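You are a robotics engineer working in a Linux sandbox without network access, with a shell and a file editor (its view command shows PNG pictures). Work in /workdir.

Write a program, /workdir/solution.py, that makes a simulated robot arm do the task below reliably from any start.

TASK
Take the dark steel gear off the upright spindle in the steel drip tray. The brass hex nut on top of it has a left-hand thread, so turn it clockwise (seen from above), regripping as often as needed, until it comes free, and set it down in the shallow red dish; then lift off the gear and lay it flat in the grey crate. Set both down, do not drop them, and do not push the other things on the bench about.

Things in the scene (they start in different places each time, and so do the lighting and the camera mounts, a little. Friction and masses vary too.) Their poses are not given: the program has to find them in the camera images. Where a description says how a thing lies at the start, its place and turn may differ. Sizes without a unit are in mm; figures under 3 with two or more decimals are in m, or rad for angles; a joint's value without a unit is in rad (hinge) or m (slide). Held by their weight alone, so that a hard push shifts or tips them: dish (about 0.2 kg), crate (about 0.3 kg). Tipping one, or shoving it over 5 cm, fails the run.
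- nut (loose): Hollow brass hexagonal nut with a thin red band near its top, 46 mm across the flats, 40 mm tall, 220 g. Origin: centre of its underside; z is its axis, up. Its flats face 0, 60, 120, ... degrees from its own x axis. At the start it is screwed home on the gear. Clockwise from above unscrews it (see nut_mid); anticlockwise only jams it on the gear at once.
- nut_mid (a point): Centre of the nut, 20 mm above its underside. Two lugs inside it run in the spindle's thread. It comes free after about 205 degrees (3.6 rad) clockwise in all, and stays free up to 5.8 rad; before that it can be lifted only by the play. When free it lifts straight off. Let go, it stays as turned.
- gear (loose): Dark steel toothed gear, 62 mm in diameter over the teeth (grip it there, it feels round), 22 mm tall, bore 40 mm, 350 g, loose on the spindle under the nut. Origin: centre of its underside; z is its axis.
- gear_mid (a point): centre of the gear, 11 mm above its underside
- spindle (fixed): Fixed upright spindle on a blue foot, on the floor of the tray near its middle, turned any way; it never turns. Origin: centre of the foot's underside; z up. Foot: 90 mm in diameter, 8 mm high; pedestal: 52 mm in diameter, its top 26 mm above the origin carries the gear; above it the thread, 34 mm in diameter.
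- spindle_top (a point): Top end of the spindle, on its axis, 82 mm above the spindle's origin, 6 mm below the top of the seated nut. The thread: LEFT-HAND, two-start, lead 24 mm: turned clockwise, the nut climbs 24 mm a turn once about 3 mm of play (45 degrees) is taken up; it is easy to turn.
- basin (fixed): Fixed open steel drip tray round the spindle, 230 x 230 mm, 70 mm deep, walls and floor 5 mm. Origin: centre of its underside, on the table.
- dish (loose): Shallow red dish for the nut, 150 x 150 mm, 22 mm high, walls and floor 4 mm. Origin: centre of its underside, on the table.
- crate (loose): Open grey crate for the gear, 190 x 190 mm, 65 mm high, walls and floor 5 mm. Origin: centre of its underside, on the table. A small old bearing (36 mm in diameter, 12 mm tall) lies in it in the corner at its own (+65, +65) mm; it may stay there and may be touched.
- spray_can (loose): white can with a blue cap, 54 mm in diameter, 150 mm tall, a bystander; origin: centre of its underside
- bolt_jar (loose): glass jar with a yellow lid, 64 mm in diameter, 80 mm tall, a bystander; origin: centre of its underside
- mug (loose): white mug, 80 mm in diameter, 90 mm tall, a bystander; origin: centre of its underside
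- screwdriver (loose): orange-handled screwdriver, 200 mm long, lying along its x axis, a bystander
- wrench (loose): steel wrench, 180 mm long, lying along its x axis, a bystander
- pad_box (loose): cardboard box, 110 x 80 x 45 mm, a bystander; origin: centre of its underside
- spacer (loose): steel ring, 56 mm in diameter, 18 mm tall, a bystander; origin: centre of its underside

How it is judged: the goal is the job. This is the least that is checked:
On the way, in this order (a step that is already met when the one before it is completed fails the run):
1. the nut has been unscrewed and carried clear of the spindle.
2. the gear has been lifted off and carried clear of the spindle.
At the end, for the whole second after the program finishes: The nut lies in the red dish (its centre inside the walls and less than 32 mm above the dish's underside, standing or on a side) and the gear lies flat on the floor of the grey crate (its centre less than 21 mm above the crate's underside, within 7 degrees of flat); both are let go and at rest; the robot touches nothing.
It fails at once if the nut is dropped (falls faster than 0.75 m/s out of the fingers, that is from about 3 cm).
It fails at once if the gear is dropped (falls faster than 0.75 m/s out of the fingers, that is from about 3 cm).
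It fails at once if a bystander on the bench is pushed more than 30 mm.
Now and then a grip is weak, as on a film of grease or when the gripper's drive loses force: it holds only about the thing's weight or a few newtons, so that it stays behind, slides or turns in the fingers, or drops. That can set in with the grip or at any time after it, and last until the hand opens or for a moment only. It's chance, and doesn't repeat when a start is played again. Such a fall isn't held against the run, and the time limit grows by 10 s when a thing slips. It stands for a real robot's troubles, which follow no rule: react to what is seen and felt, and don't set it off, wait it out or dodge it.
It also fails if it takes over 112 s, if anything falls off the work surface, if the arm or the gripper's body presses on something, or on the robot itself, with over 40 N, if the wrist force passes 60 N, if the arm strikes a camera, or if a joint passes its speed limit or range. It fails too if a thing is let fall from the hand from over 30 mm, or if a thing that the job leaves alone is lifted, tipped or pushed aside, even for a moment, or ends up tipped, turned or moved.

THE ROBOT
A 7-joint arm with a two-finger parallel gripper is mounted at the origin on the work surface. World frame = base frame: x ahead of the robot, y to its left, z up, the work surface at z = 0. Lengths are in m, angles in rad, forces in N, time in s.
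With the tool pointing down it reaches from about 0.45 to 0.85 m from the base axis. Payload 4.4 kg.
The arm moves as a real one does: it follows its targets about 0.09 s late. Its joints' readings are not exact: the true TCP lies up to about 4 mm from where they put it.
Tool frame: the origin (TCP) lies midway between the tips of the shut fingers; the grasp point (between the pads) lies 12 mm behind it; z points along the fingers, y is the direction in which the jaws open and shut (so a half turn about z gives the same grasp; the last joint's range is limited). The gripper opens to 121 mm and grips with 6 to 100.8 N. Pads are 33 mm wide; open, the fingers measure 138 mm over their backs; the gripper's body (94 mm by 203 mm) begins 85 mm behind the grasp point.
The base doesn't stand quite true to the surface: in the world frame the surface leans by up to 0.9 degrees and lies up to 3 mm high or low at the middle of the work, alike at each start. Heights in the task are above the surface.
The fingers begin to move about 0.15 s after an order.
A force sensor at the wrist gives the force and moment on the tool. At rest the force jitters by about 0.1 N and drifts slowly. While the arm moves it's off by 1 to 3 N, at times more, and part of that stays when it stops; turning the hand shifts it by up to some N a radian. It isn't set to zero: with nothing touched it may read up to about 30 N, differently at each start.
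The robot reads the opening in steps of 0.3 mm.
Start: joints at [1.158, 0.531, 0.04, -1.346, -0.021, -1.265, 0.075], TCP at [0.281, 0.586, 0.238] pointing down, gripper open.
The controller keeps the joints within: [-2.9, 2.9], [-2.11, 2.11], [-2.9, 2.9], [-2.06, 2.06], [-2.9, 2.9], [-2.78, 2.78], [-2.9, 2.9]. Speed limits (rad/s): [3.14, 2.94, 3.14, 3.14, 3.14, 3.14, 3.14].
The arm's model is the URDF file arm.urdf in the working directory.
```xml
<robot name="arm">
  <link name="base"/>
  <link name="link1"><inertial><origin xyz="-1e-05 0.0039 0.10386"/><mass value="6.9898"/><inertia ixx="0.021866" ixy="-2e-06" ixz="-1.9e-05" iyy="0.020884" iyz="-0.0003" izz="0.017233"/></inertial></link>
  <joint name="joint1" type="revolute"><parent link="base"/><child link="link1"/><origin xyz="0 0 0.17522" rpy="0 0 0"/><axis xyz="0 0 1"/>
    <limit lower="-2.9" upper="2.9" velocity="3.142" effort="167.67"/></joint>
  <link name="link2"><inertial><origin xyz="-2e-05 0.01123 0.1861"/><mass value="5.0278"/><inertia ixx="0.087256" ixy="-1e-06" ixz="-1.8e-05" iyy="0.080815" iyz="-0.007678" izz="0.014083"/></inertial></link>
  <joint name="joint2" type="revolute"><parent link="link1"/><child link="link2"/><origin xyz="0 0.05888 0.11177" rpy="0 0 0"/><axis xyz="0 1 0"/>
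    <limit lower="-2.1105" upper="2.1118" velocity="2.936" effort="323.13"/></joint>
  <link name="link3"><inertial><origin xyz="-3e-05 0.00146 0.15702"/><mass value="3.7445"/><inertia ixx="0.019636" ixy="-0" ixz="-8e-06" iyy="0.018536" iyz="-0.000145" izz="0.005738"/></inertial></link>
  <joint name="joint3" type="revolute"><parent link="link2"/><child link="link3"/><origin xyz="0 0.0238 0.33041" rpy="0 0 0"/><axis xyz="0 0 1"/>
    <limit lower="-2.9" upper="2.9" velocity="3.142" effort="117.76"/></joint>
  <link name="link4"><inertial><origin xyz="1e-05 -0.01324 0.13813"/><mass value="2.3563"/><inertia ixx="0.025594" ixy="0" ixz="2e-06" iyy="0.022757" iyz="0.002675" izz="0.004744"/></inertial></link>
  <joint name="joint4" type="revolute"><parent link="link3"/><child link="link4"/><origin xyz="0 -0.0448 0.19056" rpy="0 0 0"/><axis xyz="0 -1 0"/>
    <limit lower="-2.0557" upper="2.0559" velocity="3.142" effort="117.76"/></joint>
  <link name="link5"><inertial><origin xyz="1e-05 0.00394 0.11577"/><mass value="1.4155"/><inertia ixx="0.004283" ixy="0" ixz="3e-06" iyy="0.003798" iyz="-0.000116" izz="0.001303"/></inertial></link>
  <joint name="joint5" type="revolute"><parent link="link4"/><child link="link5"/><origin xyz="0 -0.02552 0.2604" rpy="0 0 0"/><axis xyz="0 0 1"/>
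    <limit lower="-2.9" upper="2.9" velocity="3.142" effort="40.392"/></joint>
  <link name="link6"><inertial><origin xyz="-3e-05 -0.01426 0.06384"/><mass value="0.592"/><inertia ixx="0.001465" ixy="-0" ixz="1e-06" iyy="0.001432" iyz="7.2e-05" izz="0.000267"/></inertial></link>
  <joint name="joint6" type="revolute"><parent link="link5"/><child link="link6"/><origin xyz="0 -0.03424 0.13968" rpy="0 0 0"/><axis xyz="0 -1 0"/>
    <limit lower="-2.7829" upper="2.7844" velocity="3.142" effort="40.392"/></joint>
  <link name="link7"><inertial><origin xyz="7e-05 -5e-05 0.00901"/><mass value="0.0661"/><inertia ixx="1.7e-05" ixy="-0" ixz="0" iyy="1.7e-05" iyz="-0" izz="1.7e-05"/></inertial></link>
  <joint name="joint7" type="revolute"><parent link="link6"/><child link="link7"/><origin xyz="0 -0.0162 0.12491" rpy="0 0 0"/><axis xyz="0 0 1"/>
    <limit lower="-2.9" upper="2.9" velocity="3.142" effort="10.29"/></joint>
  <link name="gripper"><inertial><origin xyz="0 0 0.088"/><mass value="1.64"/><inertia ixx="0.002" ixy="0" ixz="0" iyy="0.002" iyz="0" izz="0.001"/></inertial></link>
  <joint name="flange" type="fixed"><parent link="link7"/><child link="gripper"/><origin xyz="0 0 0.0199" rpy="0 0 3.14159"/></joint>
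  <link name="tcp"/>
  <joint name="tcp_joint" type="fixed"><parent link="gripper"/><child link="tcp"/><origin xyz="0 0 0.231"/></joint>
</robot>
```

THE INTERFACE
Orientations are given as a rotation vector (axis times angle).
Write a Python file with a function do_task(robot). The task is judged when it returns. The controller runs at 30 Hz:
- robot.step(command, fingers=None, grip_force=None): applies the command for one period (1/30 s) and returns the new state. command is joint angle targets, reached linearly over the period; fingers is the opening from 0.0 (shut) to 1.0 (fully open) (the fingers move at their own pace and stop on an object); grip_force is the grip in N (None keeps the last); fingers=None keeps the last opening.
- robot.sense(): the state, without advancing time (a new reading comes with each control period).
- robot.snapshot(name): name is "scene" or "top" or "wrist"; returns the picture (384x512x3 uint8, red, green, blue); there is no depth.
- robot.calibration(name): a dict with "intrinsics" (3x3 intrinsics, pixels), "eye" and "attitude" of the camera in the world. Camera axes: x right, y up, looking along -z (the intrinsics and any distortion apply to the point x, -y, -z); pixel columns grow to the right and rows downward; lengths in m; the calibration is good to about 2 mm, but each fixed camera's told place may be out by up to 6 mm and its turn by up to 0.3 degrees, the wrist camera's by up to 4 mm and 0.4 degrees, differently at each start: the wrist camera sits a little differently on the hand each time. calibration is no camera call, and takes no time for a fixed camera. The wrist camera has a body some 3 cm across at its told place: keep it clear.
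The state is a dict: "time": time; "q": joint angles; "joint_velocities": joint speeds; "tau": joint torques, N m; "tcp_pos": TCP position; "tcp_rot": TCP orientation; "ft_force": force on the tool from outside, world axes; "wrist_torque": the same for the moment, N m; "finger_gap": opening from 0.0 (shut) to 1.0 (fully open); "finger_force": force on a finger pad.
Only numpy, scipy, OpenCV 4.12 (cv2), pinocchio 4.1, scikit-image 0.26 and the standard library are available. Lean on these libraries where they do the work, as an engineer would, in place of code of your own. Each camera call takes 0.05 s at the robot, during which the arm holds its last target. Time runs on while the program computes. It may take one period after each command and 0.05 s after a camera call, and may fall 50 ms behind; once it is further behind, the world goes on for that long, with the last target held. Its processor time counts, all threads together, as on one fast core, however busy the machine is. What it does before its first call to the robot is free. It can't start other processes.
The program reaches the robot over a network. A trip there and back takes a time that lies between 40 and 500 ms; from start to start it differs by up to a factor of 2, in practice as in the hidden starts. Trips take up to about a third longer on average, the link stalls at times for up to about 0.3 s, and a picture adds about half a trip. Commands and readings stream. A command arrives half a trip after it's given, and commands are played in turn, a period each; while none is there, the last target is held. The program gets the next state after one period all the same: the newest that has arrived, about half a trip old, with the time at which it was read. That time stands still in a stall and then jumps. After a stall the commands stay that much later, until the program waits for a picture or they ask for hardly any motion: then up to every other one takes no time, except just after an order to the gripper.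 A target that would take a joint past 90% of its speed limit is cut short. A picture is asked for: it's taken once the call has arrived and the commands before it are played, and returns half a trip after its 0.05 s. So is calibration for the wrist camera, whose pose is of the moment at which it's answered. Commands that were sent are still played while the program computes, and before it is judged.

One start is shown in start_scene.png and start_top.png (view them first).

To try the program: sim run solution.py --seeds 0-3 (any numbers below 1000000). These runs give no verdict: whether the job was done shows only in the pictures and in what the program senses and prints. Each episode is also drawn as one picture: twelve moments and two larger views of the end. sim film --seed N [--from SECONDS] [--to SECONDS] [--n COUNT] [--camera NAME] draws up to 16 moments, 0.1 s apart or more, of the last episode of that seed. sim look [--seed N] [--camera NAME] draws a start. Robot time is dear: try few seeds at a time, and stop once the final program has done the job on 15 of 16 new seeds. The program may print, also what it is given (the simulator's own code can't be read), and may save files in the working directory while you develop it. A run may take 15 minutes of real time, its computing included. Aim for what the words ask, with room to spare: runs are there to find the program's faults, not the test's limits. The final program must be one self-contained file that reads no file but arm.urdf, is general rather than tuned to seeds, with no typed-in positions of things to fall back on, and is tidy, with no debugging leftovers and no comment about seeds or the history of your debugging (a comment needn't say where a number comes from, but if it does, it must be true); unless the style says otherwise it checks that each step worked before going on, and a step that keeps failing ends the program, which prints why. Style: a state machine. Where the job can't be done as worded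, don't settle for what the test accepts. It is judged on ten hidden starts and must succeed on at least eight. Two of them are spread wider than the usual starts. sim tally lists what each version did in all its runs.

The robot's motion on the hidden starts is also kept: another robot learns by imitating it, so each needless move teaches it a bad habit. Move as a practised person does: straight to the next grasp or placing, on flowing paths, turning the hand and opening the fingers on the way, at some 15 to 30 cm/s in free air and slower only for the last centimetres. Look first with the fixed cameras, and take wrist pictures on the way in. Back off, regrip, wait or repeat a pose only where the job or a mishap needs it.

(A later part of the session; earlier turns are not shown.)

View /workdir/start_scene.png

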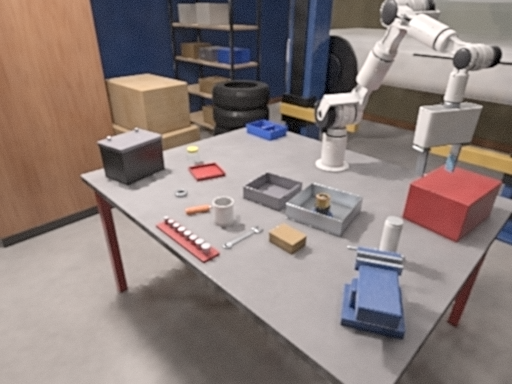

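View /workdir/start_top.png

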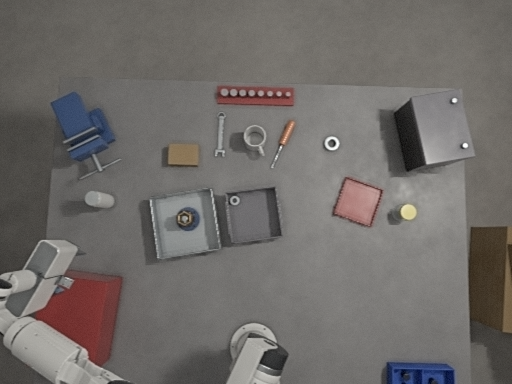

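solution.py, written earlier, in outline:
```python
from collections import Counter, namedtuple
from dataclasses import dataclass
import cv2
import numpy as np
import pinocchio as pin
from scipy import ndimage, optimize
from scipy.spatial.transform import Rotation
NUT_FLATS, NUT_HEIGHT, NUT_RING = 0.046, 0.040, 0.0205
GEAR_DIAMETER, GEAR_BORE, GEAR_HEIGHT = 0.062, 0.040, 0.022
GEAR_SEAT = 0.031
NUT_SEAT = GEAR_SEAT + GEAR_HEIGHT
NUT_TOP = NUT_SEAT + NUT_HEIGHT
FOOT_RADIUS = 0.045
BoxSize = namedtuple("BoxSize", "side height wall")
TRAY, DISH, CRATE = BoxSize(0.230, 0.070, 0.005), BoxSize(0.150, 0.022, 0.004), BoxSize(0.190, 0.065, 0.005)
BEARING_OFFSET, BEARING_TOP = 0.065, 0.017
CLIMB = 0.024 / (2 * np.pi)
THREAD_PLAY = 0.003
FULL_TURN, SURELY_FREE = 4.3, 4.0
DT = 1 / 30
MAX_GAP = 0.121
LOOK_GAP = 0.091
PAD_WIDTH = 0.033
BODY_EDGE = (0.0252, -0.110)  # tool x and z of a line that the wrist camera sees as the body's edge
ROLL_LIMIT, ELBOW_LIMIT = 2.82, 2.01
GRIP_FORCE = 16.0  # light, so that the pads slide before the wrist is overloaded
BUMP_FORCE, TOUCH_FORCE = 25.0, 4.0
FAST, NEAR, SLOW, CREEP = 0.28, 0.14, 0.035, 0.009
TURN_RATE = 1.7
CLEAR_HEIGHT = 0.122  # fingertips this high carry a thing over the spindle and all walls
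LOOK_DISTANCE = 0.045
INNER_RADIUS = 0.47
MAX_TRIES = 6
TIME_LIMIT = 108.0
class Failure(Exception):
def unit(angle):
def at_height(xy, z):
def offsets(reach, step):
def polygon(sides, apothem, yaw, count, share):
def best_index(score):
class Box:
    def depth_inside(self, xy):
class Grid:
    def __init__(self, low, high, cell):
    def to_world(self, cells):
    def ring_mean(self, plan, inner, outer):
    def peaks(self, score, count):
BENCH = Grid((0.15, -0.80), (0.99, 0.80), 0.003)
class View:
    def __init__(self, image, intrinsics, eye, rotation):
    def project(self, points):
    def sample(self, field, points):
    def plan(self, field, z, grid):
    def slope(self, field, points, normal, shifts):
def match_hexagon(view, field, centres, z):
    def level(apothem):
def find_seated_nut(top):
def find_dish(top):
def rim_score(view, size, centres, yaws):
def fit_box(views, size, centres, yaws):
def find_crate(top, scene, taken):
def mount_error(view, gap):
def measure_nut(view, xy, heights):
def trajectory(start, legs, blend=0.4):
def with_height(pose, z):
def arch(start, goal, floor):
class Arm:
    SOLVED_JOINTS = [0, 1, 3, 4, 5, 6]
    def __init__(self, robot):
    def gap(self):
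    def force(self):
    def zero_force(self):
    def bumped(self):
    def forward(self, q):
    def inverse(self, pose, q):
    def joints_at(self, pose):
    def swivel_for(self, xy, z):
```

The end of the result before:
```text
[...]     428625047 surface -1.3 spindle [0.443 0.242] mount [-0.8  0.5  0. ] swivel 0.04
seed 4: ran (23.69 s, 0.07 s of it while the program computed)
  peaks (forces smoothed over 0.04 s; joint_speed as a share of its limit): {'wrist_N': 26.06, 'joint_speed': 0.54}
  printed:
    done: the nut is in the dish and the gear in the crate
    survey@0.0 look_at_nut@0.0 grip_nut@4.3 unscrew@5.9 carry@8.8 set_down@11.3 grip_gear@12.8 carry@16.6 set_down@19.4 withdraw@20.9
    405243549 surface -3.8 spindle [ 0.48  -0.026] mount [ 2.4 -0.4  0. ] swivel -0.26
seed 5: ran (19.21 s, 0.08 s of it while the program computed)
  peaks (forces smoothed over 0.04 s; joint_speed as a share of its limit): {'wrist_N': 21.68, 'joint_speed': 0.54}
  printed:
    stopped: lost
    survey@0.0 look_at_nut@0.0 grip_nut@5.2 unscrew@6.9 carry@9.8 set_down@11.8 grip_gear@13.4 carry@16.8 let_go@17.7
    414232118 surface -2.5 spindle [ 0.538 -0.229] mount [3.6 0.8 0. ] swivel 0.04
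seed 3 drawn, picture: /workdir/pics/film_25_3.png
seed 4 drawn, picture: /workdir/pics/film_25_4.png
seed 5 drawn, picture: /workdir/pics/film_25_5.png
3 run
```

```bash
cd /workdir; cat > dev/show.py <<'E'
import pickle,sys,numpy as np
np.set_printoptions(precision=1,suppress=True,linewidth=200)
d=pickle.load(open(f'data/r_{sys.argv[1]}.pkl','rb'));a,b=float(sys.argv[2]),float(sys.argv[3]);n=int(sys.argv[4])
L=d['log'];f0=L[0][3]['ft_force']
for tag,p,f,s in [l for l in L if a<=l[3]['time']<=b][::n]:
    print('%.2f'%s['time'],tag,'cmd',p[:3]*1e3,'%.2f'%p[3],'tcp',s['tcp_pos']*1e3,'F',s['ft_force']-f0,'open %.0f gap %.1f ff %.1f'%(f*121,s['finger_gap']*121,s['finger_force']))
E
python3 dev/show.py 414232118 16 18.5 2; echo; python3 dev/show.py 405243549 10.6 13.4 2; echo;  python3 dev/show.py 405243549 16 22 3
```

View /workdir/pics/film_25_4.png

```text
16.02 grip_gear cmd [ 537.6 -229.2   34.6] -1.92 tcp [ 537.3 -229.5   68.5] F [ 0.3 -0.5 -0.1] open 84 gap 84.1 ff 0.0
16.10 grip_gear cmd [ 537.6 -229.2   34.5] -1.92 tcp [ 537.4 -229.3   58.1] F [ 0.6 -0.6  0.9] open 84 gap 84.1 ff 0.0
16.18 grip_gear cmd [ 537.6 -229.2   34.5] -1.92 tcp [ 537.3 -229.2   48.3] F [-0.3 -0.8 -0.7] open 52 gap 84.1 ff 0.0
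16.24 grip_gear cmd [ 537.6 -229.2   34.5] -1.92 tcp [ 537.  -229.1   41.1] F [ 0.4 -0.9 -1.6] open 52 gap 84.1 ff 0.0
16.30 grip_gear cmd [ 537.6 -229.2   34.5] -1.92 tcp [ 536.8 -229.    36.8] F [ 0.9 -0.8 -0.8] open 52 gap 84.1 ff 0.0
16.37 grip_gear cmd [ 537.6 -229.2   34.5] -1.92 tcp [ 536.9 -229.    34.5] F [ 0.2 -0.2 -0.8] open 52 gap 84.1 ff 0.0
16.44 grip_gear cmd [ 537.6 -229.2   34.5] -1.92 tcp [ 537.3 -229.2   34.1] F [ 0.6 -0.7  0. ] open 52 gap 84.1 ff 0.0
16.51 grip_gear cmd [ 537.6 -229.2   34.5] -1.92 tcp [ 537.4 -229.2   34.2] F [ 0.3 -0.3 -0.1] open 52 gap 84.1 ff 0.0
16.55 grip_gear cmd [ 537.6 -229.2   34.5] -1.92 tcp [ 537.5 -229.2   34.3] F [ 0.2 -0.6 -0.2] open 52 gap 83.5 ff 0.0
16.64 grip_gear cmd [ 537.6 -229.2   34.5] -1.92 tcp [ 537.7 -229.2   34.5] F [ 0.2 -0.3  0.2] open 52 gap 72.6 ff 0.0
16.69 grip_gear cmd [ 537.6 -229.2   34.5] -1.92 tcp [ 537.7 -229.2   34.6] F [ 0.3 -0.3 -0. ] open 52 gap 64.7 ff 0.0
16.73 grip_gear cmd [ 537.6 -229.2   34.5] -1.92 tcp [ 537.6 -229.1   34.6] F [ 0.3 -0.9  0.1] open 52 gap 61.3 ff 16.0
16.84 grip_gear cmd [ 537.6 -229.2   34.5] -1.92 tcp [ 537.6 -229.1   34.6] F [ 0.2 -0.3 -0. ] open 52 gap 61.3 ff 16.0
16.91 carry cmd [ 537.6 -229.2   34.7] -1.92 tcp [ 537.6 -229.1   34.6] F [ 0.2 -0.2 -0.3] open 52 gap 61.0 ff 15.5
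16.98 carry cmd [ 537.6 -229.2   35.9] -1.92 tcp [ 537.7 -229.2   34.6] F [ 0.  -0.4  0.4] open 52 gap 60.1 ff 15.8
17.04 carry cmd [ 537.6 -229.2   39.3] -1.92 tcp [ 537.7 -229.2   34.6] F [-0.  -0.4  0.4] open 52 gap 60.1 ff 15.8
17.09 carry cmd [ 537.6 -229.2   45.3] -1.92 tcp [ 537.7 -229.2   34.6] F [ 0.1 -0.3  0.5] open 52 gap 60.1 ff 15.8
17.15 carry cmd [ 537.6 -229.2   53.4] -1.92 tcp [ 537.7 -229.2   34.6] F [ 0.4 -0.7 -0.8] open 52 gap 60.1 ff 15.8
17.23 carry cmd [ 537.6 -229.2   62.5] -1.92 tcp [ 537.7 -229.2   34.9] F [ 0.5 -0.6 -2. ] open 52 gap 60.1 ff 15.8
17.30 carry cmd [ 537.6 -229.2   71.8] -1.92 tcp [ 537.5 -229.1   36.4] F [ 1.4 -1.2 -1.2] open 52 gap 60.1 ff 15.8
17.35 carry cmd [ 537.6 -229.2   81.2] -1.92 tcp [ 537.2 -229.    38.4] F [ 1.  -1.  -1.9] open 52 gap 60.1 ff 15.8
17.43 carry cmd [ 537.6 -229.2   90.5] -1.92 tcp [ 536.9 -228.9   45.3] F [ 1.  -0.4 -1.9] open 52 gap 60.1 ff 15.8
17.51 carry cmd [ 537.6 -229.1   99.8] -1.92 tcp [ 537.2 -228.9   54.9] F [ 1.1 -1.4  0.3] open 52 gap 57.1 ff 0.0
17.57 carry cmd [ 537.5 -227.9  108.2] -1.92 tcp [ 537.6 -229.    64.9] F [-1.3 -1.3  0.5] open 52 gap 53.1 ff 0.0
17.64 carry cmd [ 537.4 -226.4  112.7] -1.92 tcp [ 537.9 -229.1   74.8] F [-1.  -0.7  0.1] open 52 gap 52.2 ff 0.0

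10.62 carry cmd [570.9 305.8 118.3] -1.86 tcp [548.3 216.5 144.2] F [-0.1  0.3 -2.6] open 38 gap 45.9 ff 16.0
10.73 carry cmd [572.4 311.1 106.9] -1.86 tcp [557.  248.  142.8] F [ 0.3 -2.1 -3.7] open 38 gap 45.9 ff 16.0
10.80 carry cmd [572.9 313.   94.3] -1.86 tcp [562.  265.8 140.7] F [ 1.3 -0.7 -2.5] open 38 gap 45.9 ff 16.0
10.86 carry cmd [573.  313.2  81.3] -1.86 tcp [566.1 280.7 137.3] F [ 0.7  1.5 -2. ] open 38 gap 45.9 ff 16.0
10.93 carry cmd [573.  313.2  68.3] -1.86 tcp [570.1 295.5 130.9] F [ 2.   2.  -2.1] open 38 gap 45.9 ff 16.0
11.00 carry cmd [573.  313.2  55.3] -1.86 tcp [572.5 306.9 120.2] F [ 1.8  4.2 -1. ] open 38 gap 45.9 ff 16.0
11.07 carry cmd [573.  313.2  43.4] -1.86 tcp [573.7 312.3 108.2] F [ 0.8  3.9 -0.6] open 38 gap 45.9 ff 16.0
11.11 carry cmd [573.  313.2  33.6] -1.86 tcp [574.1 313.7 100.1] F [ 0.6  1.7 -2.4] open 38 gap 45.9 ff 16.0
11.19 carry cmd [573.  313.2  26.7] -1.86 tcp [574.1 313.8  83.5] F [ 0.4 -0.9 -3.4] open 38 gap 45.9 ff 16.0
11.27 carry cmd [573.  313.2  22.5] -1.86 tcp [573.9 313.7  68.9] F [ 0.6  0.3 -1.9] open 38 gap 45.9 ff 16.0
11.33 set_down cmd [573.  313.2  19.8] -1.86 tcp [573.9 313.7  56.2] F [-0.7 -0.2 -4.3] open 38 gap 45.9 ff 16.0
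11.39 set_down cmd [573.  313.2  17.7] -1.86 tcp [573.8 313.7  45.8] F [-0.5  0.8 -4.4] open 38 gap 45.9 ff 16.0
11.45 set_down cmd [573.  313.2  16. ] -1.86 tcp [573.5 313.6  36.5] F [ 1.5  1.8 -4.4] open 38 gap 45.9 ff 16.0
11.52 set_down cmd [573.  313.2  14.8] -1.86 tcp [573.  313.3  28.4] F [ 0.9  0.9 -5.2] open 38 gap 45.9 ff 16.0
11.58 set_down cmd [573.  313.2  14. ] -1.86 tcp [572.8 313.2  23.3] F [ 0.5  0.3 -4.7] open 38 gap 45.9 ff 16.0
11.65 set_down cmd [573.  313.2  13.4] -1.86 tcp [573.1 313.2  20.5] F [ 0.9  0.5 -3.3] open 38 gap 45.9 ff 16.0
11.73 set_down cmd [573.  313.2  12.8] -1.86 tcp [573.5 313.4  18.4] F [ 0.8  0.8 -2.8] open 38 gap 45.9 ff 16.0
11.80 set_down cmd [573.  313.2  12.2] -1.86 tcp [573.6 313.4  17. ] F [ 1.   0.3 -2.7] open 38 gap 45.9 ff 16.0
11.87 set_down cmd [573.  313.2  11.6] -1.86 tcp [573.5 313.3  15.7] F [ 0.4  0.  -2.4] open 38 gap 45.9 ff 16.0
11.94 set_down cmd [573.  313.2  11. ] -1.86 tcp [573.3 313.3  14.6] F [ 0.6 -0.  -2.2] open 38 gap 45.9 ff 16.0
12.00 set_down cmd [573.  313.2  10.4] -1.86 tcp [573.2 313.3  13.9] F [ 0.8 -0.  -2.4] open 38 gap 45.9 ff 16.0
12.06 set_down cmd [573.  313.2   9.8] -1.86 tcp [573.2 313.3  13.2] F [ 0.3  0.3 -2.7] open 38 gap 45.9 ff 16.0
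12.14 set_down cmd [573.  313.2   9.2] -1.86 tcp [573.1 313.3  12.4] F [ 0.7  0.  -2.6] open 38 gap 45.9 ff 16.0
12.21 set_down cmd [573.  313.2   8.6] -1.86 tcp [573.1 313.3  11.7] F [ 0.3  0.4 -2.7] open 38 gap 45.9 ff 16.0
12.27 set_down cmd [573.  313.2   8. ] -1.86 tcp [573.1 313.2  11.1] F [ 0.7  0.7 -2.8] open 38 gap 45.9 ff 16.0
12.30 set_down cmd [573.  313.2   7.4] -1.86 tcp [573.1 313.3  10.9] F [-1.4  0.6  6.1] open 38 gap 45.9 ff 16.0
12.39 set_down cmd [573.  313.2   7.4] -1.86 tcp [573.  313.3  10.7] F [-2.6  0.3 10.3] open 70 gap 45.9 ff 16.0
12.45 set_down cmd [573.  313.2   7.4] -1.86 tcp [573.  313.4  10.5] F [-3.8  0.2 13.7] open 70 gap 45.9 ff 16.0
12.51 set_down cmd [573.  313.2   7.4] -1.86 tcp [572.9 313.4  10.4] F [-4.8 -0.2 19.2] open 70 gap 45.9 ff 16.0
12.58 set_down cmd [573.  313.2   7.4] -1.86 tcp [572.9 313.4  10.3] F [-5.2 -0.6 19.8] open 70 gap 45.9 ff 16.0
12.64 set_down cmd [573.  313.2   7.4] -1.86 tcp [573.  313.5  10. ] F [-5.8 -0.5 19.8] open 70 gap 45.9 ff 16.0
12.71 set_down cmd [573.  313.2   7.4] -1.86 tcp [573.  313.6   9.7] F [-5.7 -0.2 19.7] open 70 gap 45.9 ff 16.0
12.79 set_down cmd [573.  313.2   7.4] -1.86 tcp [573.7 313.8   9. ] F [1.9 0.6 1.3] open 70 gap 49.5 ff 0.0
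12.87 grip_gear cmd [573.  313.2   7.4] -1.86 tcp [573.5 313.5   8.1] F [ 0.6  0.4 -0.1] open 84 gap 59.8 ff 0.0
12.93 grip_gear cmd [573.  313.2   8. ] -1.86 tcp [573.2 313.3   7.5] F [0.3 0.1 0.2] open 84 gap 67.4 ff 0.0
13.00 grip_gear cmd [573.  313.2  10.2] -1.86 tcp [573.1 313.3   7.3] F [0.5 0.4 0.3] open 84 gap 69.2 ff 0.0
13.07 grip_gear cmd [573.  313.2  14.8] -1.86 tcp [573.1 313.2   7.3] F [0.5 0.2 0.2] open 84 gap 69.9 ff 0.0
13.12 grip_gear cmd [573.  313.2  22. ] -1.86 tcp [573.1 313.2   7.3] F [0.7 0.3 0.1] open 84 gap 69.9 ff 0.0
13.19 grip_gear cmd [573.  313.2  30.7] -1.86 tcp [573.1 313.2   7.3] F [0.4 0.3 0.1] open 84 gap 69.9 ff 0.0
13.27 grip_gear cmd [573.  313.2  40. ] -1.86 tcp [573.1 313.2   7.3] F [ 0.5  0.5 -0.1] open 84 gap 71.1 ff 0.0
13.33 grip_gear cmd [573.  313.2  49.4] -1.86 tcp [572.4 313.    8.4] F [-0.6  1.2 -0.3] open 84 gap 78.7 ff 0.0
13.40 grip_gear cmd [573.  313.2  58.7] -1.86 tcp [571.6 312.4  12.1] F [-0.5  0.9 -1.4] open 84 gap 82.6 ff 0.0

16.11 grip_gear cmd [479.6 -26.4  33.2] -1.86 tcp [479.4 -26.3  39.3] F [ 0.6  0.  -1.4] open 52 gap 84.1 ff 0.0
16.20 grip_gear cmd [479.6 -26.4  33.2] -1.86 tcp [479.1 -26.3  34.2] F [-0.2  0.5 -0.9] open 52 gap 84.1 ff 0.0
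16.30 grip_gear cmd [479.6 -26.4  33.2] -1.86 tcp [479.5 -26.2  33.3] F [0.6 0.1 0.2] open 52 gap 84.1 ff 0.0
16.39 grip_gear cmd [479.6 -26.4  33.2] -1.86 tcp [479.7 -26.1  33.3] F [0.5 0.3 0.2] open 52 gap 84.1 ff 0.0
16.47 grip_gear cmd [479.6 -26.4  33.2] -1.86 tcp [479.8 -26.1  33.4] F [0.3 0.2 0.3] open 52 gap 77.4 ff 0.0
16.59 grip_gear cmd [479.6 -26.4  33.2] -1.86 tcp [479.6 -26.2  33.3] F [0.6 0.7 1.9] open 52 gap 61.7 ff 16.0
16.65 carry cmd [479.6 -26.4  33.2] -1.86 tcp [479.6 -26.2  33.3] F [0.7 1.3 1.7] open 52 gap 61.7 ff 16.0
16.79 carry cmd [479.6 -26.4  34.6] -1.86 tcp [479.6 -26.2  33.3] F [0.6 1.7 1.5] open 52 gap 61.7 ff 16.0
16.85 carry cmd [479.6 -26.4  40.7] -1.86 tcp [479.6 -26.2  33.3] F [0.8 1.5 1.5] open 52 gap 61.7 ff 16.0
17.01 carry cmd [479.6 -26.4  52.1] -1.86 tcp [479.6 -26.3  33.4] F [0.9 1.6 0.3] open 52 gap 61.7 ff 16.0
17.10 carry cmd [479.6 -26.4  65.9] -1.86 tcp [479.2 -26.4  34.3] F [ 0.9  0.1 -4.4] open 52 gap 61.7 ff 16.0
17.18 carry cmd [479.6 -26.4  79.9] -1.86 tcp [477.8 -26.8  38.7] F [ 0.4  1.1 -4.5] open 52 gap 61.7 ff 16.0
17.31 carry cmd [479.6 -26.4  93.9] -1.86 tcp [478.6 -26.8  53.4] F [ 0.1  0.9 -2.9] open 52 gap 61.7 ff 16.0
17.39 carry cmd [479.7 -27.4 107.9] -1.86 tcp [479.5 -26.7  65.8] F [ 1.  -0.3 -2.3] open 52 gap 61.7 ff 16.0
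17.46 carry cmd [480.5 -34.7 121.3] -1.86 tcp [479.9 -26.6  75.7] F [ 1.4 -1.6 -4.3] open 52 gap 61.7 ff 16.0
17.60 carry cmd [482.6 -52.8 132. ] -1.86 tcp [479.8 -26.5  95.7] F [ 1.   0.4 -3.3] open 52 gap 61.7 ff 16.0
17.68 carry cmd [485.4 -78.4 138.2] -1.86 tcp [479.9 -27.1 107.4] F [ 1.3  1.7 -3.2] open 52 gap 61.7 ff 16.0
17.79 carry cmd [ 488.5 -106.   140.7] -1.86 tcp [480.9 -33.4 122.1] F [ 1.   3.1 -1.8] open 52 gap 61.7 ff 16.0
17.89 carry cmd [ 491.6 -133.8  141.6] -1.86 tcp [483.3 -50.1 133.3] F [-0.3  4.4 -2.7] open 52 gap 61.7 ff 16.0
18.00 carry cmd [ 494.7 -161.6  141.9] -1.86 tcp [486.8 -77.7 140.5] F [ 1.9  1.8 -3.6] open 52 gap 61.7 ff 16.0
18.10 carry cmd [ 497.9 -189.4  142. ] -1.86 tcp [ 489.8 -106.1  143.3] F [ 1.1 -0.9 -2. ] open 52 gap 61.7 ff 16.0
18.18 carry cmd [ 501.  -217.2  142. ] -1.86 tcp [ 492.1 -129.9  143.9] F [ 0.9 -0.5 -3.4] open 52 gap 61.7 ff 16.0
18.26 carry cmd [ 504.1 -245.1  141.9] -1.86 tcp [ 494.3 -150.9  144. ] F [ 0.4 -0.8 -6.1] open 52 gap 61.7 ff 16.0
18.38 carry cmd [ 507.2 -272.9  141.6] -1.86 tcp [ 498.  -185.8  144. ] F [-0.5 -0.4 -4.5] open 52 gap 61.7 ff 16.0
18.51 carry cmd [ 510.3 -300.7  140.9] -1.86 tcp [ 501.9 -220.6  144. ] F [ 1.3  0.3 -2.9] open 52 gap 61.7 ff 16.0
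18.59 carry cmd [ 513.4 -328.3  138.8] -1.86 tcp [ 504.5 -243.8  144. ] F [-1.6  0.  -4.4] open 52 gap 61.7 ff 16.0
18.69 carry cmd [ 516.3 -354.5  133. ] -1.86 tcp [ 507.2 -270.   143.5] F [-0.8 -1.1 -2.8] open 52 gap 61.7 ff 16.0
18.77 carry cmd [ 518.5 -374.   121.5] -1.86 tcp [ 508.3 -284.5  143.3] F [-0.2  2.7 -3.7] open 52 gap 61.7 ff 16.0
18.91 carry cmd [ 519.5 -382.9  104.8] -1.86 tcp [ 513.6 -322.6  142.1] F [ 0.5  0.1 -2.4] open 52 gap 61.7 ff 16.0
18.99 carry cmd [ 519.7 -384.5   85.6] -1.86 tcp [ 516.1 -345.3  138.3] F [ 0.9 -0.5 -0.5] open 52 gap 61.7 ff 16.0
19.11 carry cmd [ 519.7 -384.5   66. ] -1.86 tcp [ 518.3 -371.3  126.7] F [ 0.7 -1.9 -3.6] open 52 gap 61.7 ff 16.0
19.18 carry cmd [ 519.7 -384.5   46.8] -1.86 tcp [ 518.8 -381.   114.8] F [ 1.2 -1.7 -2.6] open 52 gap 61.7 ff 16.0
19.30 carry cmd [ 519.7 -384.5   31. ] -1.86 tcp [ 519.8 -385.4   92.5] F [ 2.3 -1.9 -2.9] open 52 gap 61.7 ff 16.0
19.40 carry cmd [ 519.7 -384.5   21.6] -1.86 tcp [ 519.7 -385.1   73. ] F [-0.5  0.2 -3.3] open 52 gap 61.7 ff 16.0
19.47 set_down cmd [ 519.7 -384.5   16.9] -1.86 tcp [ 519.7 -385.1   60.2] F [-0.2  0.3 -4.4] open 52 gap 61.7 ff 16.0
19.60 set_down cmd [ 519.7 -384.5   13.9] -1.86 tcp [ 519.5 -384.9   36.5] F [-0.  -0.9 -3.3] open 52 gap 61.7 ff 16.0
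19.70 set_down cmd [ 519.7 -384.5   11.9] -1.86 tcp [ 519.1 -384.6   24.2] F [ 0.2 -0.9 -4.7] open 52 gap 61.7 ff 16.0
19.77 set_down cmd [ 519.7 -384.5   10.7] -1.86 tcp [ 519.1 -384.6   19.2] F [-0.  -0.1 -4.4] open 52 gap 61.7 ff 16.0
19.88 set_down cmd [ 519.7 -384.5    9.8] -1.86 tcp [ 519.9 -384.7   15.8] F [ 1.1 -0.3 -3.2] open 52 gap 61.7 ff 16.0
20.00 set_down cmd [ 519.7 -384.5    8.9] -1.86 tcp [ 520.2 -384.7   13.3] F [ 0.9  0.1 -3. ] open 52 gap 61.7 ff 16.0
20.11 set_down cmd [ 519.7 -384.5    8. ] -1.86 tcp [ 520.1 -384.5   11.6] F [ 0.7  0.5 -3.5] open 52 gap 61.7 ff 16.0
20.18 set_down cmd [ 519.7 -384.5    7.1] -1.86 tcp [ 520.1 -384.4   10.8] F [ 0.9  0.2 -2.8] open 52 gap 61.7 ff 16.0
20.25 set_down cmd [ 519.7 -384.5    6.2] -1.86 tcp [ 520.1 -384.4   10. ] F [ 0.6  0.4 -2.9] open 52 gap 61.7 ff 16.0
20.40 set_down cmd [ 519.7 -384.5    5.3] -1.86 tcp [ 520.  -384.3    8.5] F [0.9 1.  3.2] open 52 gap 61.7 ff 16.0
20.50 set_down cmd [ 519.7 -384.5    5. ] -1.86 tcp [ 520.  -384.3    8.4] F [-1.1  2.3 12.4] open 86 gap 61.7 ff 16.0
20.57 set_down cmd [ 519.7 -384.5    5. ] -1.86 tcp [ 520.  -384.3    8.3] F [-2.2  3.4 19.2] open 86 gap 61.7 ff 16.0
20.69 set_down cmd [ 519.7 -384.5    5. ] -1.86 tcp [ 520.  -384.3    8.1] F [-4.   4.1 22.7] open 86 gap 61.7 ff 16.0
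20.80 set_down cmd [ 519.7 -384.5    5. ] -1.86 tcp [ 520.  -384.4    7.6] F [-4.3  3.6 22.2] open 86 gap 61.7 ff 16.0
20.91 set_down cmd [ 519.7 -384.5    5. ] -1.86 tcp [ 520.5 -384.8    6.5] F [-7.4  3.6 17.5] open 86 gap 69.5 ff 9.2
21.01 withdraw cmd [ 519.7 -384.5    5.8] -1.86 tcp [ 518.4 -384.8    6.7] F [-8.2  3.9 21.2] open 86 gap 82.3 ff 10.6
21.10 withdraw cmd [ 519.7 -384.5   11.7] -1.86 tcp [ 518.3 -384.9    6.7] F [-9.4  4.7 22.6] open 86 gap 85.0 ff 11.2
21.20 withdraw cmd [ 519.7 -384.5   25.4] -1.86 tcp [ 518.2 -384.9    6.7] F [-9.7  4.9 22.8] open 86 gap 85.3 ff 11.4
21.30 withdraw cmd [ 519.7 -384.5   44.2] -1.86 tcp [ 518.3 -385.     6.7] F [-5.4  2.1 10.6] open 86 gap 85.6 ff 5.2
21.40 withdraw cmd [ 519.7 -384.5   63.8] -1.86 tcp [ 519.  -384.5    8.5] F [ 0.9  0.2 -1.8] open 86 gap 85.6 ff 0.0
21.48 withdraw cmd [ 519.7 -384.5   83.4] -1.86 tcp [ 518.3 -383.7   15.4] F [ 0.3  0.6 -1.2] open 86 gap 85.6 ff 0.0
21.61 withdraw cmd [ 519.7 -384.5  102. ] -1.86 tcp [ 519.2 -384.4   39.7] F [-0.3 -1.2 -0.6] open 86 gap 85.6 ff 0.0
21.66 withdraw cmd [ 519.7 -384.5  115.5] -1.86 tcp [ 519.7 -384.7   50.3] F [1.2 1.3 0.1] open 86 gap 85.6 ff 0.0
21.80 withdraw cmd [ 519.7 -384.5  121.2] -1.86 tcp [ 520. -385.   79.] F [-1.1  0.5  0.6] open 86 gap 85.6 ff 0.0
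21.91 withdraw cmd [ 519.7 -384.5  122. ] -1.86 tcp [ 520.1 -385.    99.7] F [-0.4  0.3  0.9] open 86 gap 85.6 ff 0.0
```

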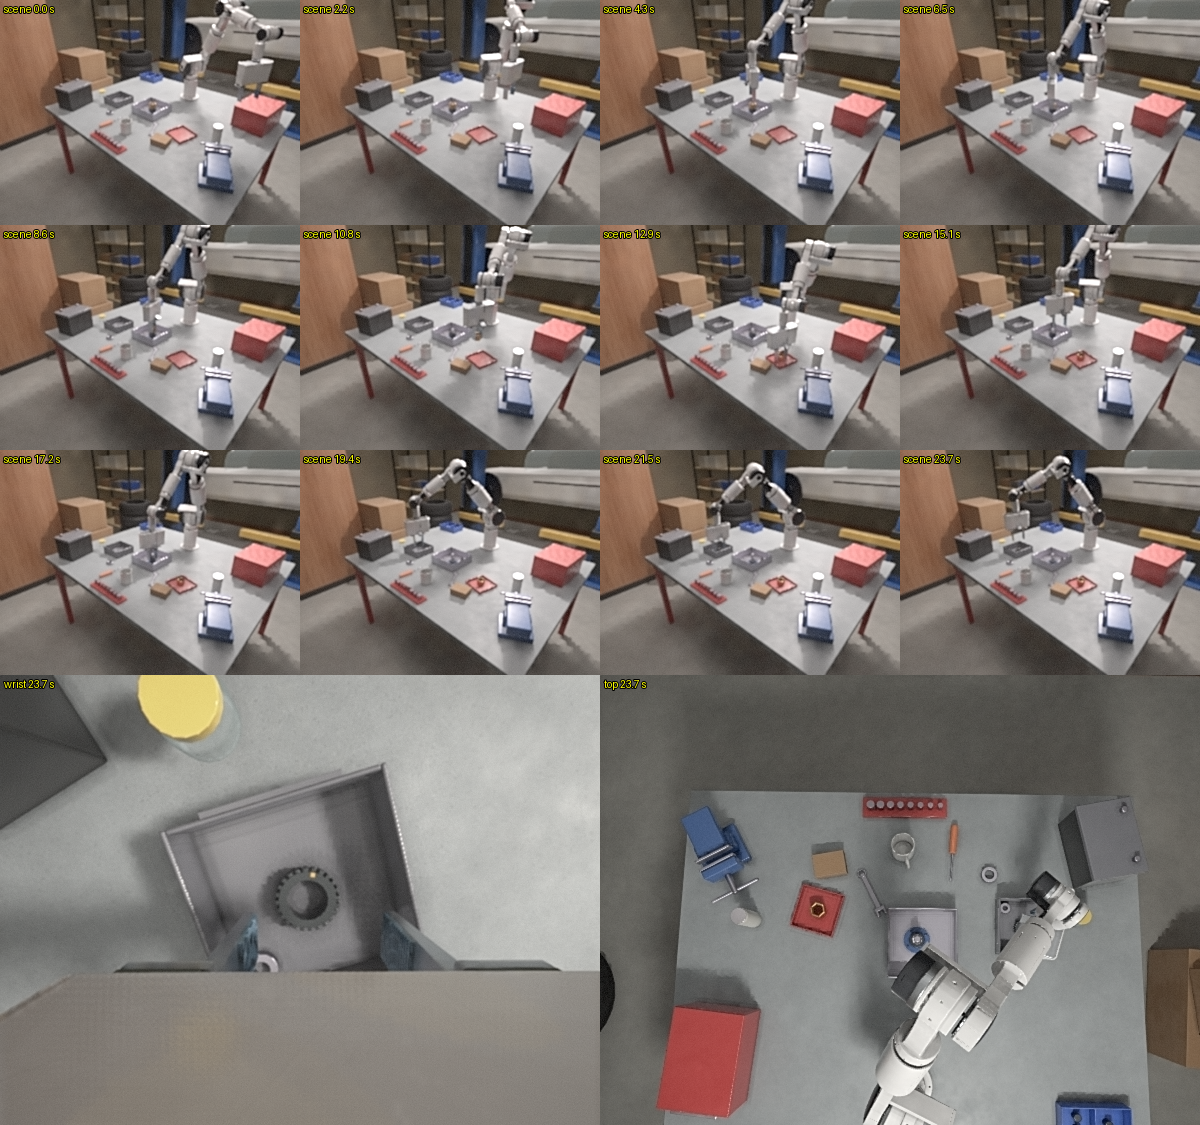

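```bash
cd /workdir; cat > dev/cal.py <<'E'

def _g(self):
    arm=self.arm;arm.opening=.032
    p=self.flats_pose(self.nut_top+.009);arm.move([(p,NEAR)]);arm.hold_until(lambda:False,.4);arm.zero_force()
    arm.move([(with_height(p,p[2]-.016),.007)],lambda:arm.force[2]>3 and not print('TOUCH %.1f est %.1f F %.1f'%(arm.state['tcp_pos'][2]*1e3,self.nut_top*1e3,arm.force[2])))
_g.__name__='grip_nut';Job.grip_nut=_g
E
cat solution.py dev/cal.py dev/wrap.py > e1.py && sim run e1.py --seeds 6-13 | grep -E "TOUCH|surface|ran|stop"
```

```text
seed 6: ran (9.8 s, 0.08 s of it while the program computed)
    TOUCH 94.6 est 93.8 F 4.2
    441379944 surface 0.8 spindle [ 0.603 -0.255] mount [-2.   1.2  0. ] swivel 0.04
seed 7: ran (10.76 s, 0.08 s of it while the program computed)
    401127582 surface 9.0 spindle [ 0.491 -0.382] mount [-0.9 -0.2  0. ] swivel -0.16
seed 8: ran (8.52 s, 0.08 s of it while the program computed)
    TOUCH 92.3 est 89.5 F 5.1
    436195376 surface -3.5 spindle [0.421 0.078] mount [-2.  -1.2  0. ] swivel -0.66
seed 9: ran (10.52 s, 0.09 s of it while the program computed)
    TOUCH 94.7 est 94.1 F 5.9
    414543574 surface 1.1 spindle [ 0.569 -0.389] mount [-1.1  1.8  0. ] swivel -0.26
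seed 10: ran (9.25 s, 0.06 s of it while the program computed)
    TOUCH 94.6 est 89.0 F 6.3
    440942119 surface -4.0 spindle [ 0.586 -0.303] mount [-1.6 -3.   0. ] swivel 0.04
seed 11: ran (8.34 s, 0.09 s of it while the program computed)
    TOUCH 92.6 est 84.9 F 3.5
    411095819 surface -8.1 spindle [ 0.421 -0.12 ] mount [-2.7  1.8  0. ] swivel -0.66
seed 12: ran (10.02 s, 0.08 s of it while the program computed)
    TOUCH 93.3 est 93.0 F 4.2
    423850738 surface -0.0 spindle [ 0.463 -0.18 ] mount [-0.4  0.7  0. ] swivel 0.04
seed 13: ran (10.09 s, 0.08 s of it while the program computed)
    TOUCH 94.3 est 94.2 F 5.7
    438449876 surface 1.2 spindle [ 0.547 -0.334] mount [-1.7  2.6  0. ] swivel -0.26
```

```bash
cd /workdir; cat > dev/t6.py <<'E'
import sys,pickle,time,glob; sys.path.insert(0,'.')
from solution import *
np.set_printoptions(precision=2,suppress=True,linewidth=200)
K=[441379944,401127582,436195376,414543574,440942119,411095819,423850738,438449876,428625047,405243549,414232118]
ims=[]
for k in K:
    d=pickle.load(open(f'data/r_{k}.pkl','rb'));a=d['pics'][2][1]
    ims.append(cv2.resize(a[0][140:280,195:355],None,fx=3,fy=3,interpolation=cv2.INTER_CUBIC))
ims.append(ims[0]*0)
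cv2.imwrite('pics/a.png',np.vstack([np.hstack(ims[i*4:i*4+4]) for i in range(3)])[...,::-1])
E
python3 dev/t6.py
```

View /workdir/pics/a.png

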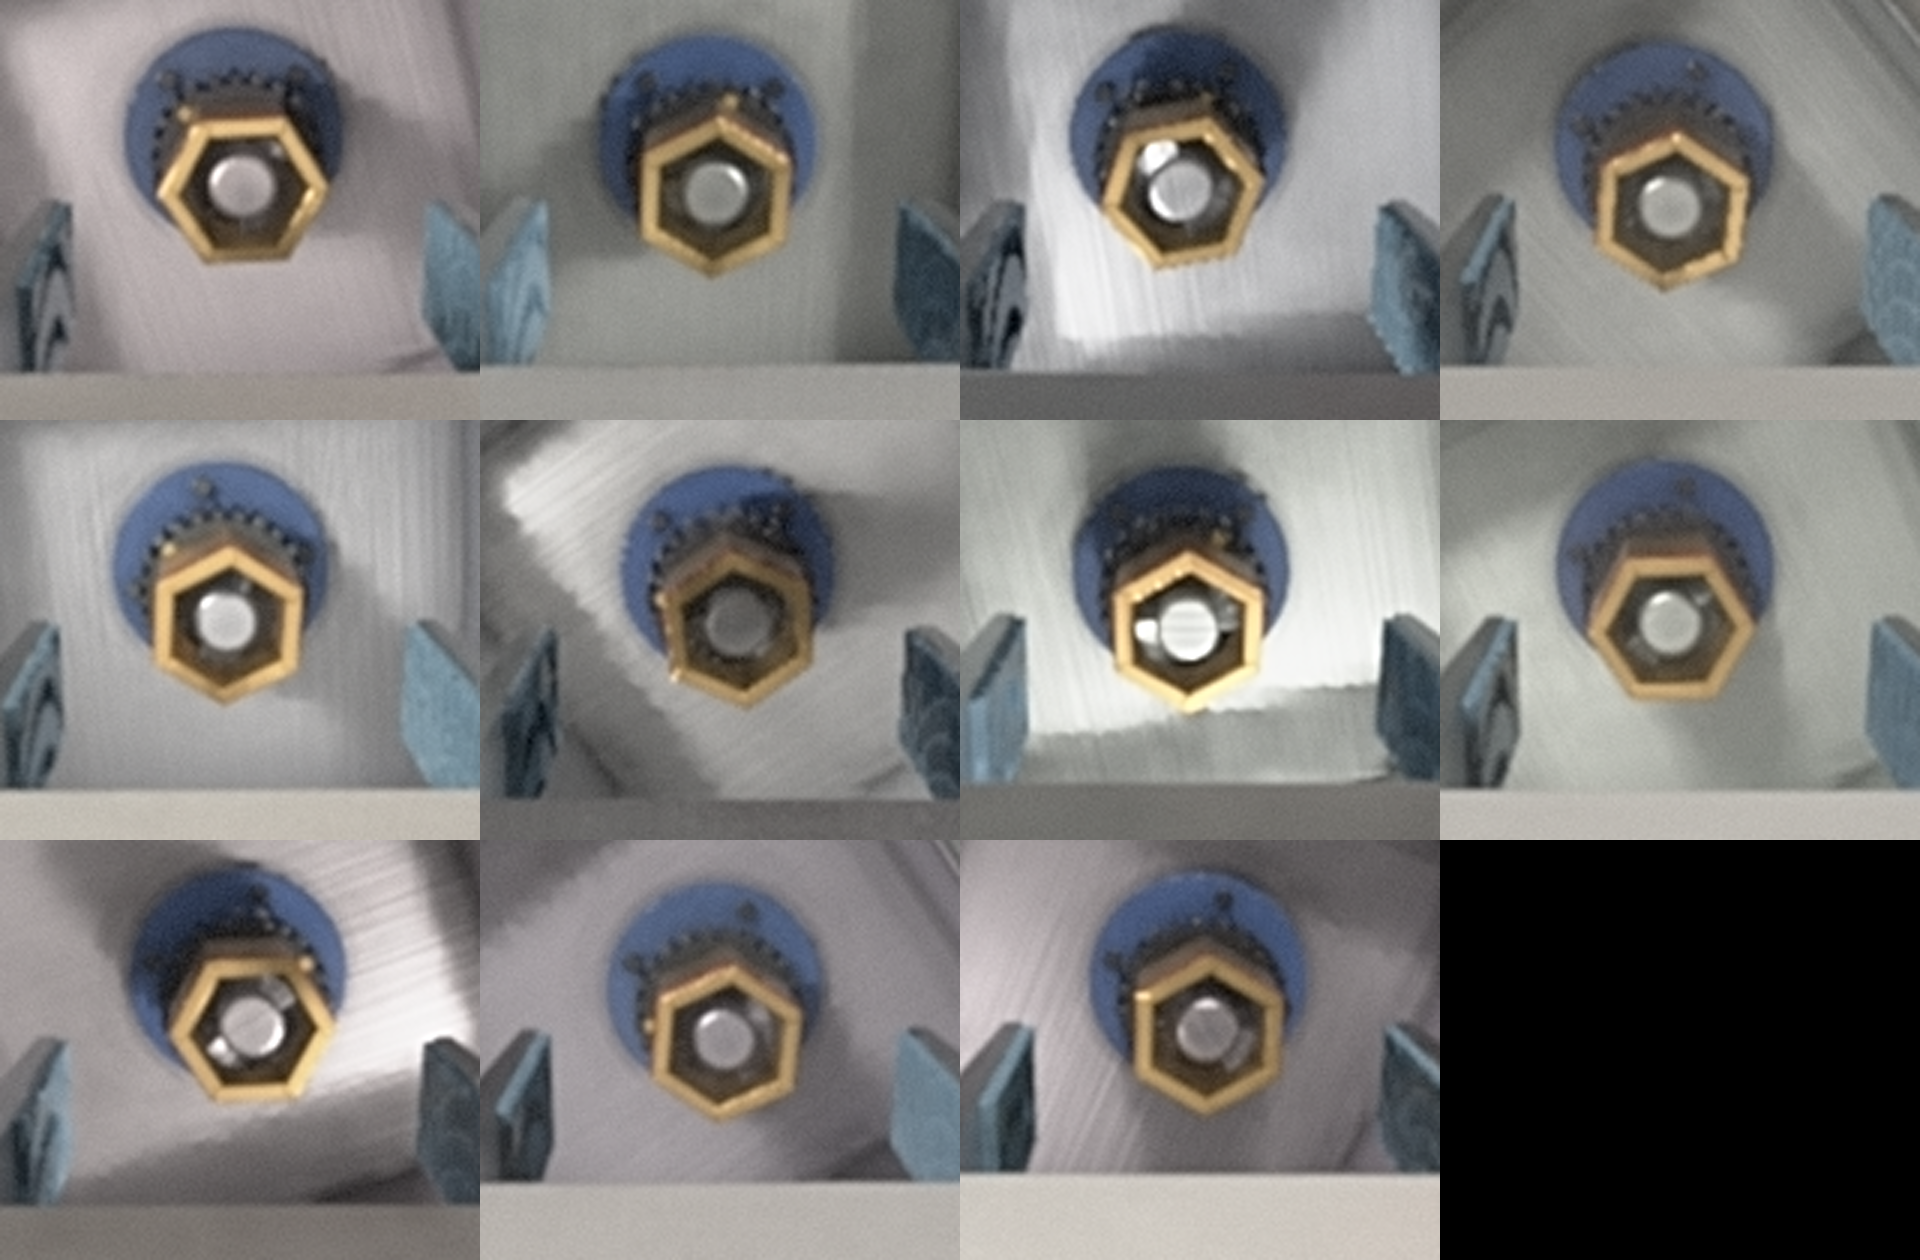

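```bash
cd /workdir; cat > dev/t6.py <<'E'
import sys,pickle,time,glob; sys.path.insert(0,'.')
from solution import *
np.set_printoptions(precision=1,suppress=True,linewidth=200)
K=[441379944,401127582,436195376,414543574,440942119,411095819,423850738,438449876,428625047,405243549,414232118]
def mh(view,field,centres,z,cnt,share,d,a=NUT_RING):
    yaws=np.radians(np.arange(0,60,4))
    lev=lambda a:view.sample(field,at_height(centres[:,None,None,None]+polygon(6,a,yaws,cnt,share)[0],z)).mean((2,3))
    c=lev(a)-(lev(a-d)+lev(a+d))/2
    i,j=best_index(c);return yaws[j]
res=[]
for k in K:
    d=pickle.load(open(f'data/r_{k}.pkl','rb'));top=View(*d['pics'][0][1]);w=View(*d['pics'][3][1])
    n=find_seated_nut(top);t,yaw=measure_nut(w,n[0],[NUT_TOP])
    r=[]
    for cnt,sh,dd in((2,.6,.005),(3,.7,.0055),(4,.9,.005),(5,1,.004),(3,1,.005)):
        r.append((np.degrees(mh(top,top.red,n[0]+offsets(.003,.001),NUT_TOP,cnt,sh,dd)-yaw)+30)%60-30)
    v=View(*d['pics'][2][1]);shifts=np.arange(-.008,.008,.0001);p=[]
    for side in(1,-1):
        line=np.linspace([-.006,side*.0455,0],[.008,side*.0455,0],20)
        p.append(shifts[(np.maximum(-side*v.slope(v.warmth,line,np.eye(3)[1],shifts),0)+np.abs(v.slope(v.grey,line,np.eye(3)[1],shifts))/2).argmax()])
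    print(np.array(r),'sep %.1f'%((p[0]-p[1])*1e3),t[2]*1e3)
E
python3 dev/t6.py
```

```text
[27.3  7.3  3.3  3.3 -0.7] sep 5.6 93.7588019512236
[ -6.3 -14.3 -10.3 -10.3 -10.3] sep 1.4 101.97315723014555
[24.5  4.5  4.5  0.5  4.5] sep 2.3 89.48784212988336
[27.5  7.5 -0.5  3.5  3.5] sep 2.2 94.08711169400225
[ 3. -1.  7.  3.  3.] sep -0.1 89.03400198205752
[-28.1  -8.1   3.9   3.9   3.9] sep 1.2 84.86635225898814
[-28.7  11.3  -0.7   3.3  -0.7] sep 3.1 92.99023982619487
[29.4  1.4 -2.6 -2.6 -2.6] sep 2.2 94.18548872617966
[25.9  5.9 -2.1 -2.1 -2.1] sep 2.2 91.68538422550971
[26.  2. -2.  2.  2.] sep 0.0 89.20101856921076
[-1.4  2.6  2.6 -1.4  2.6] sep 1.2 90.51345163024699
```

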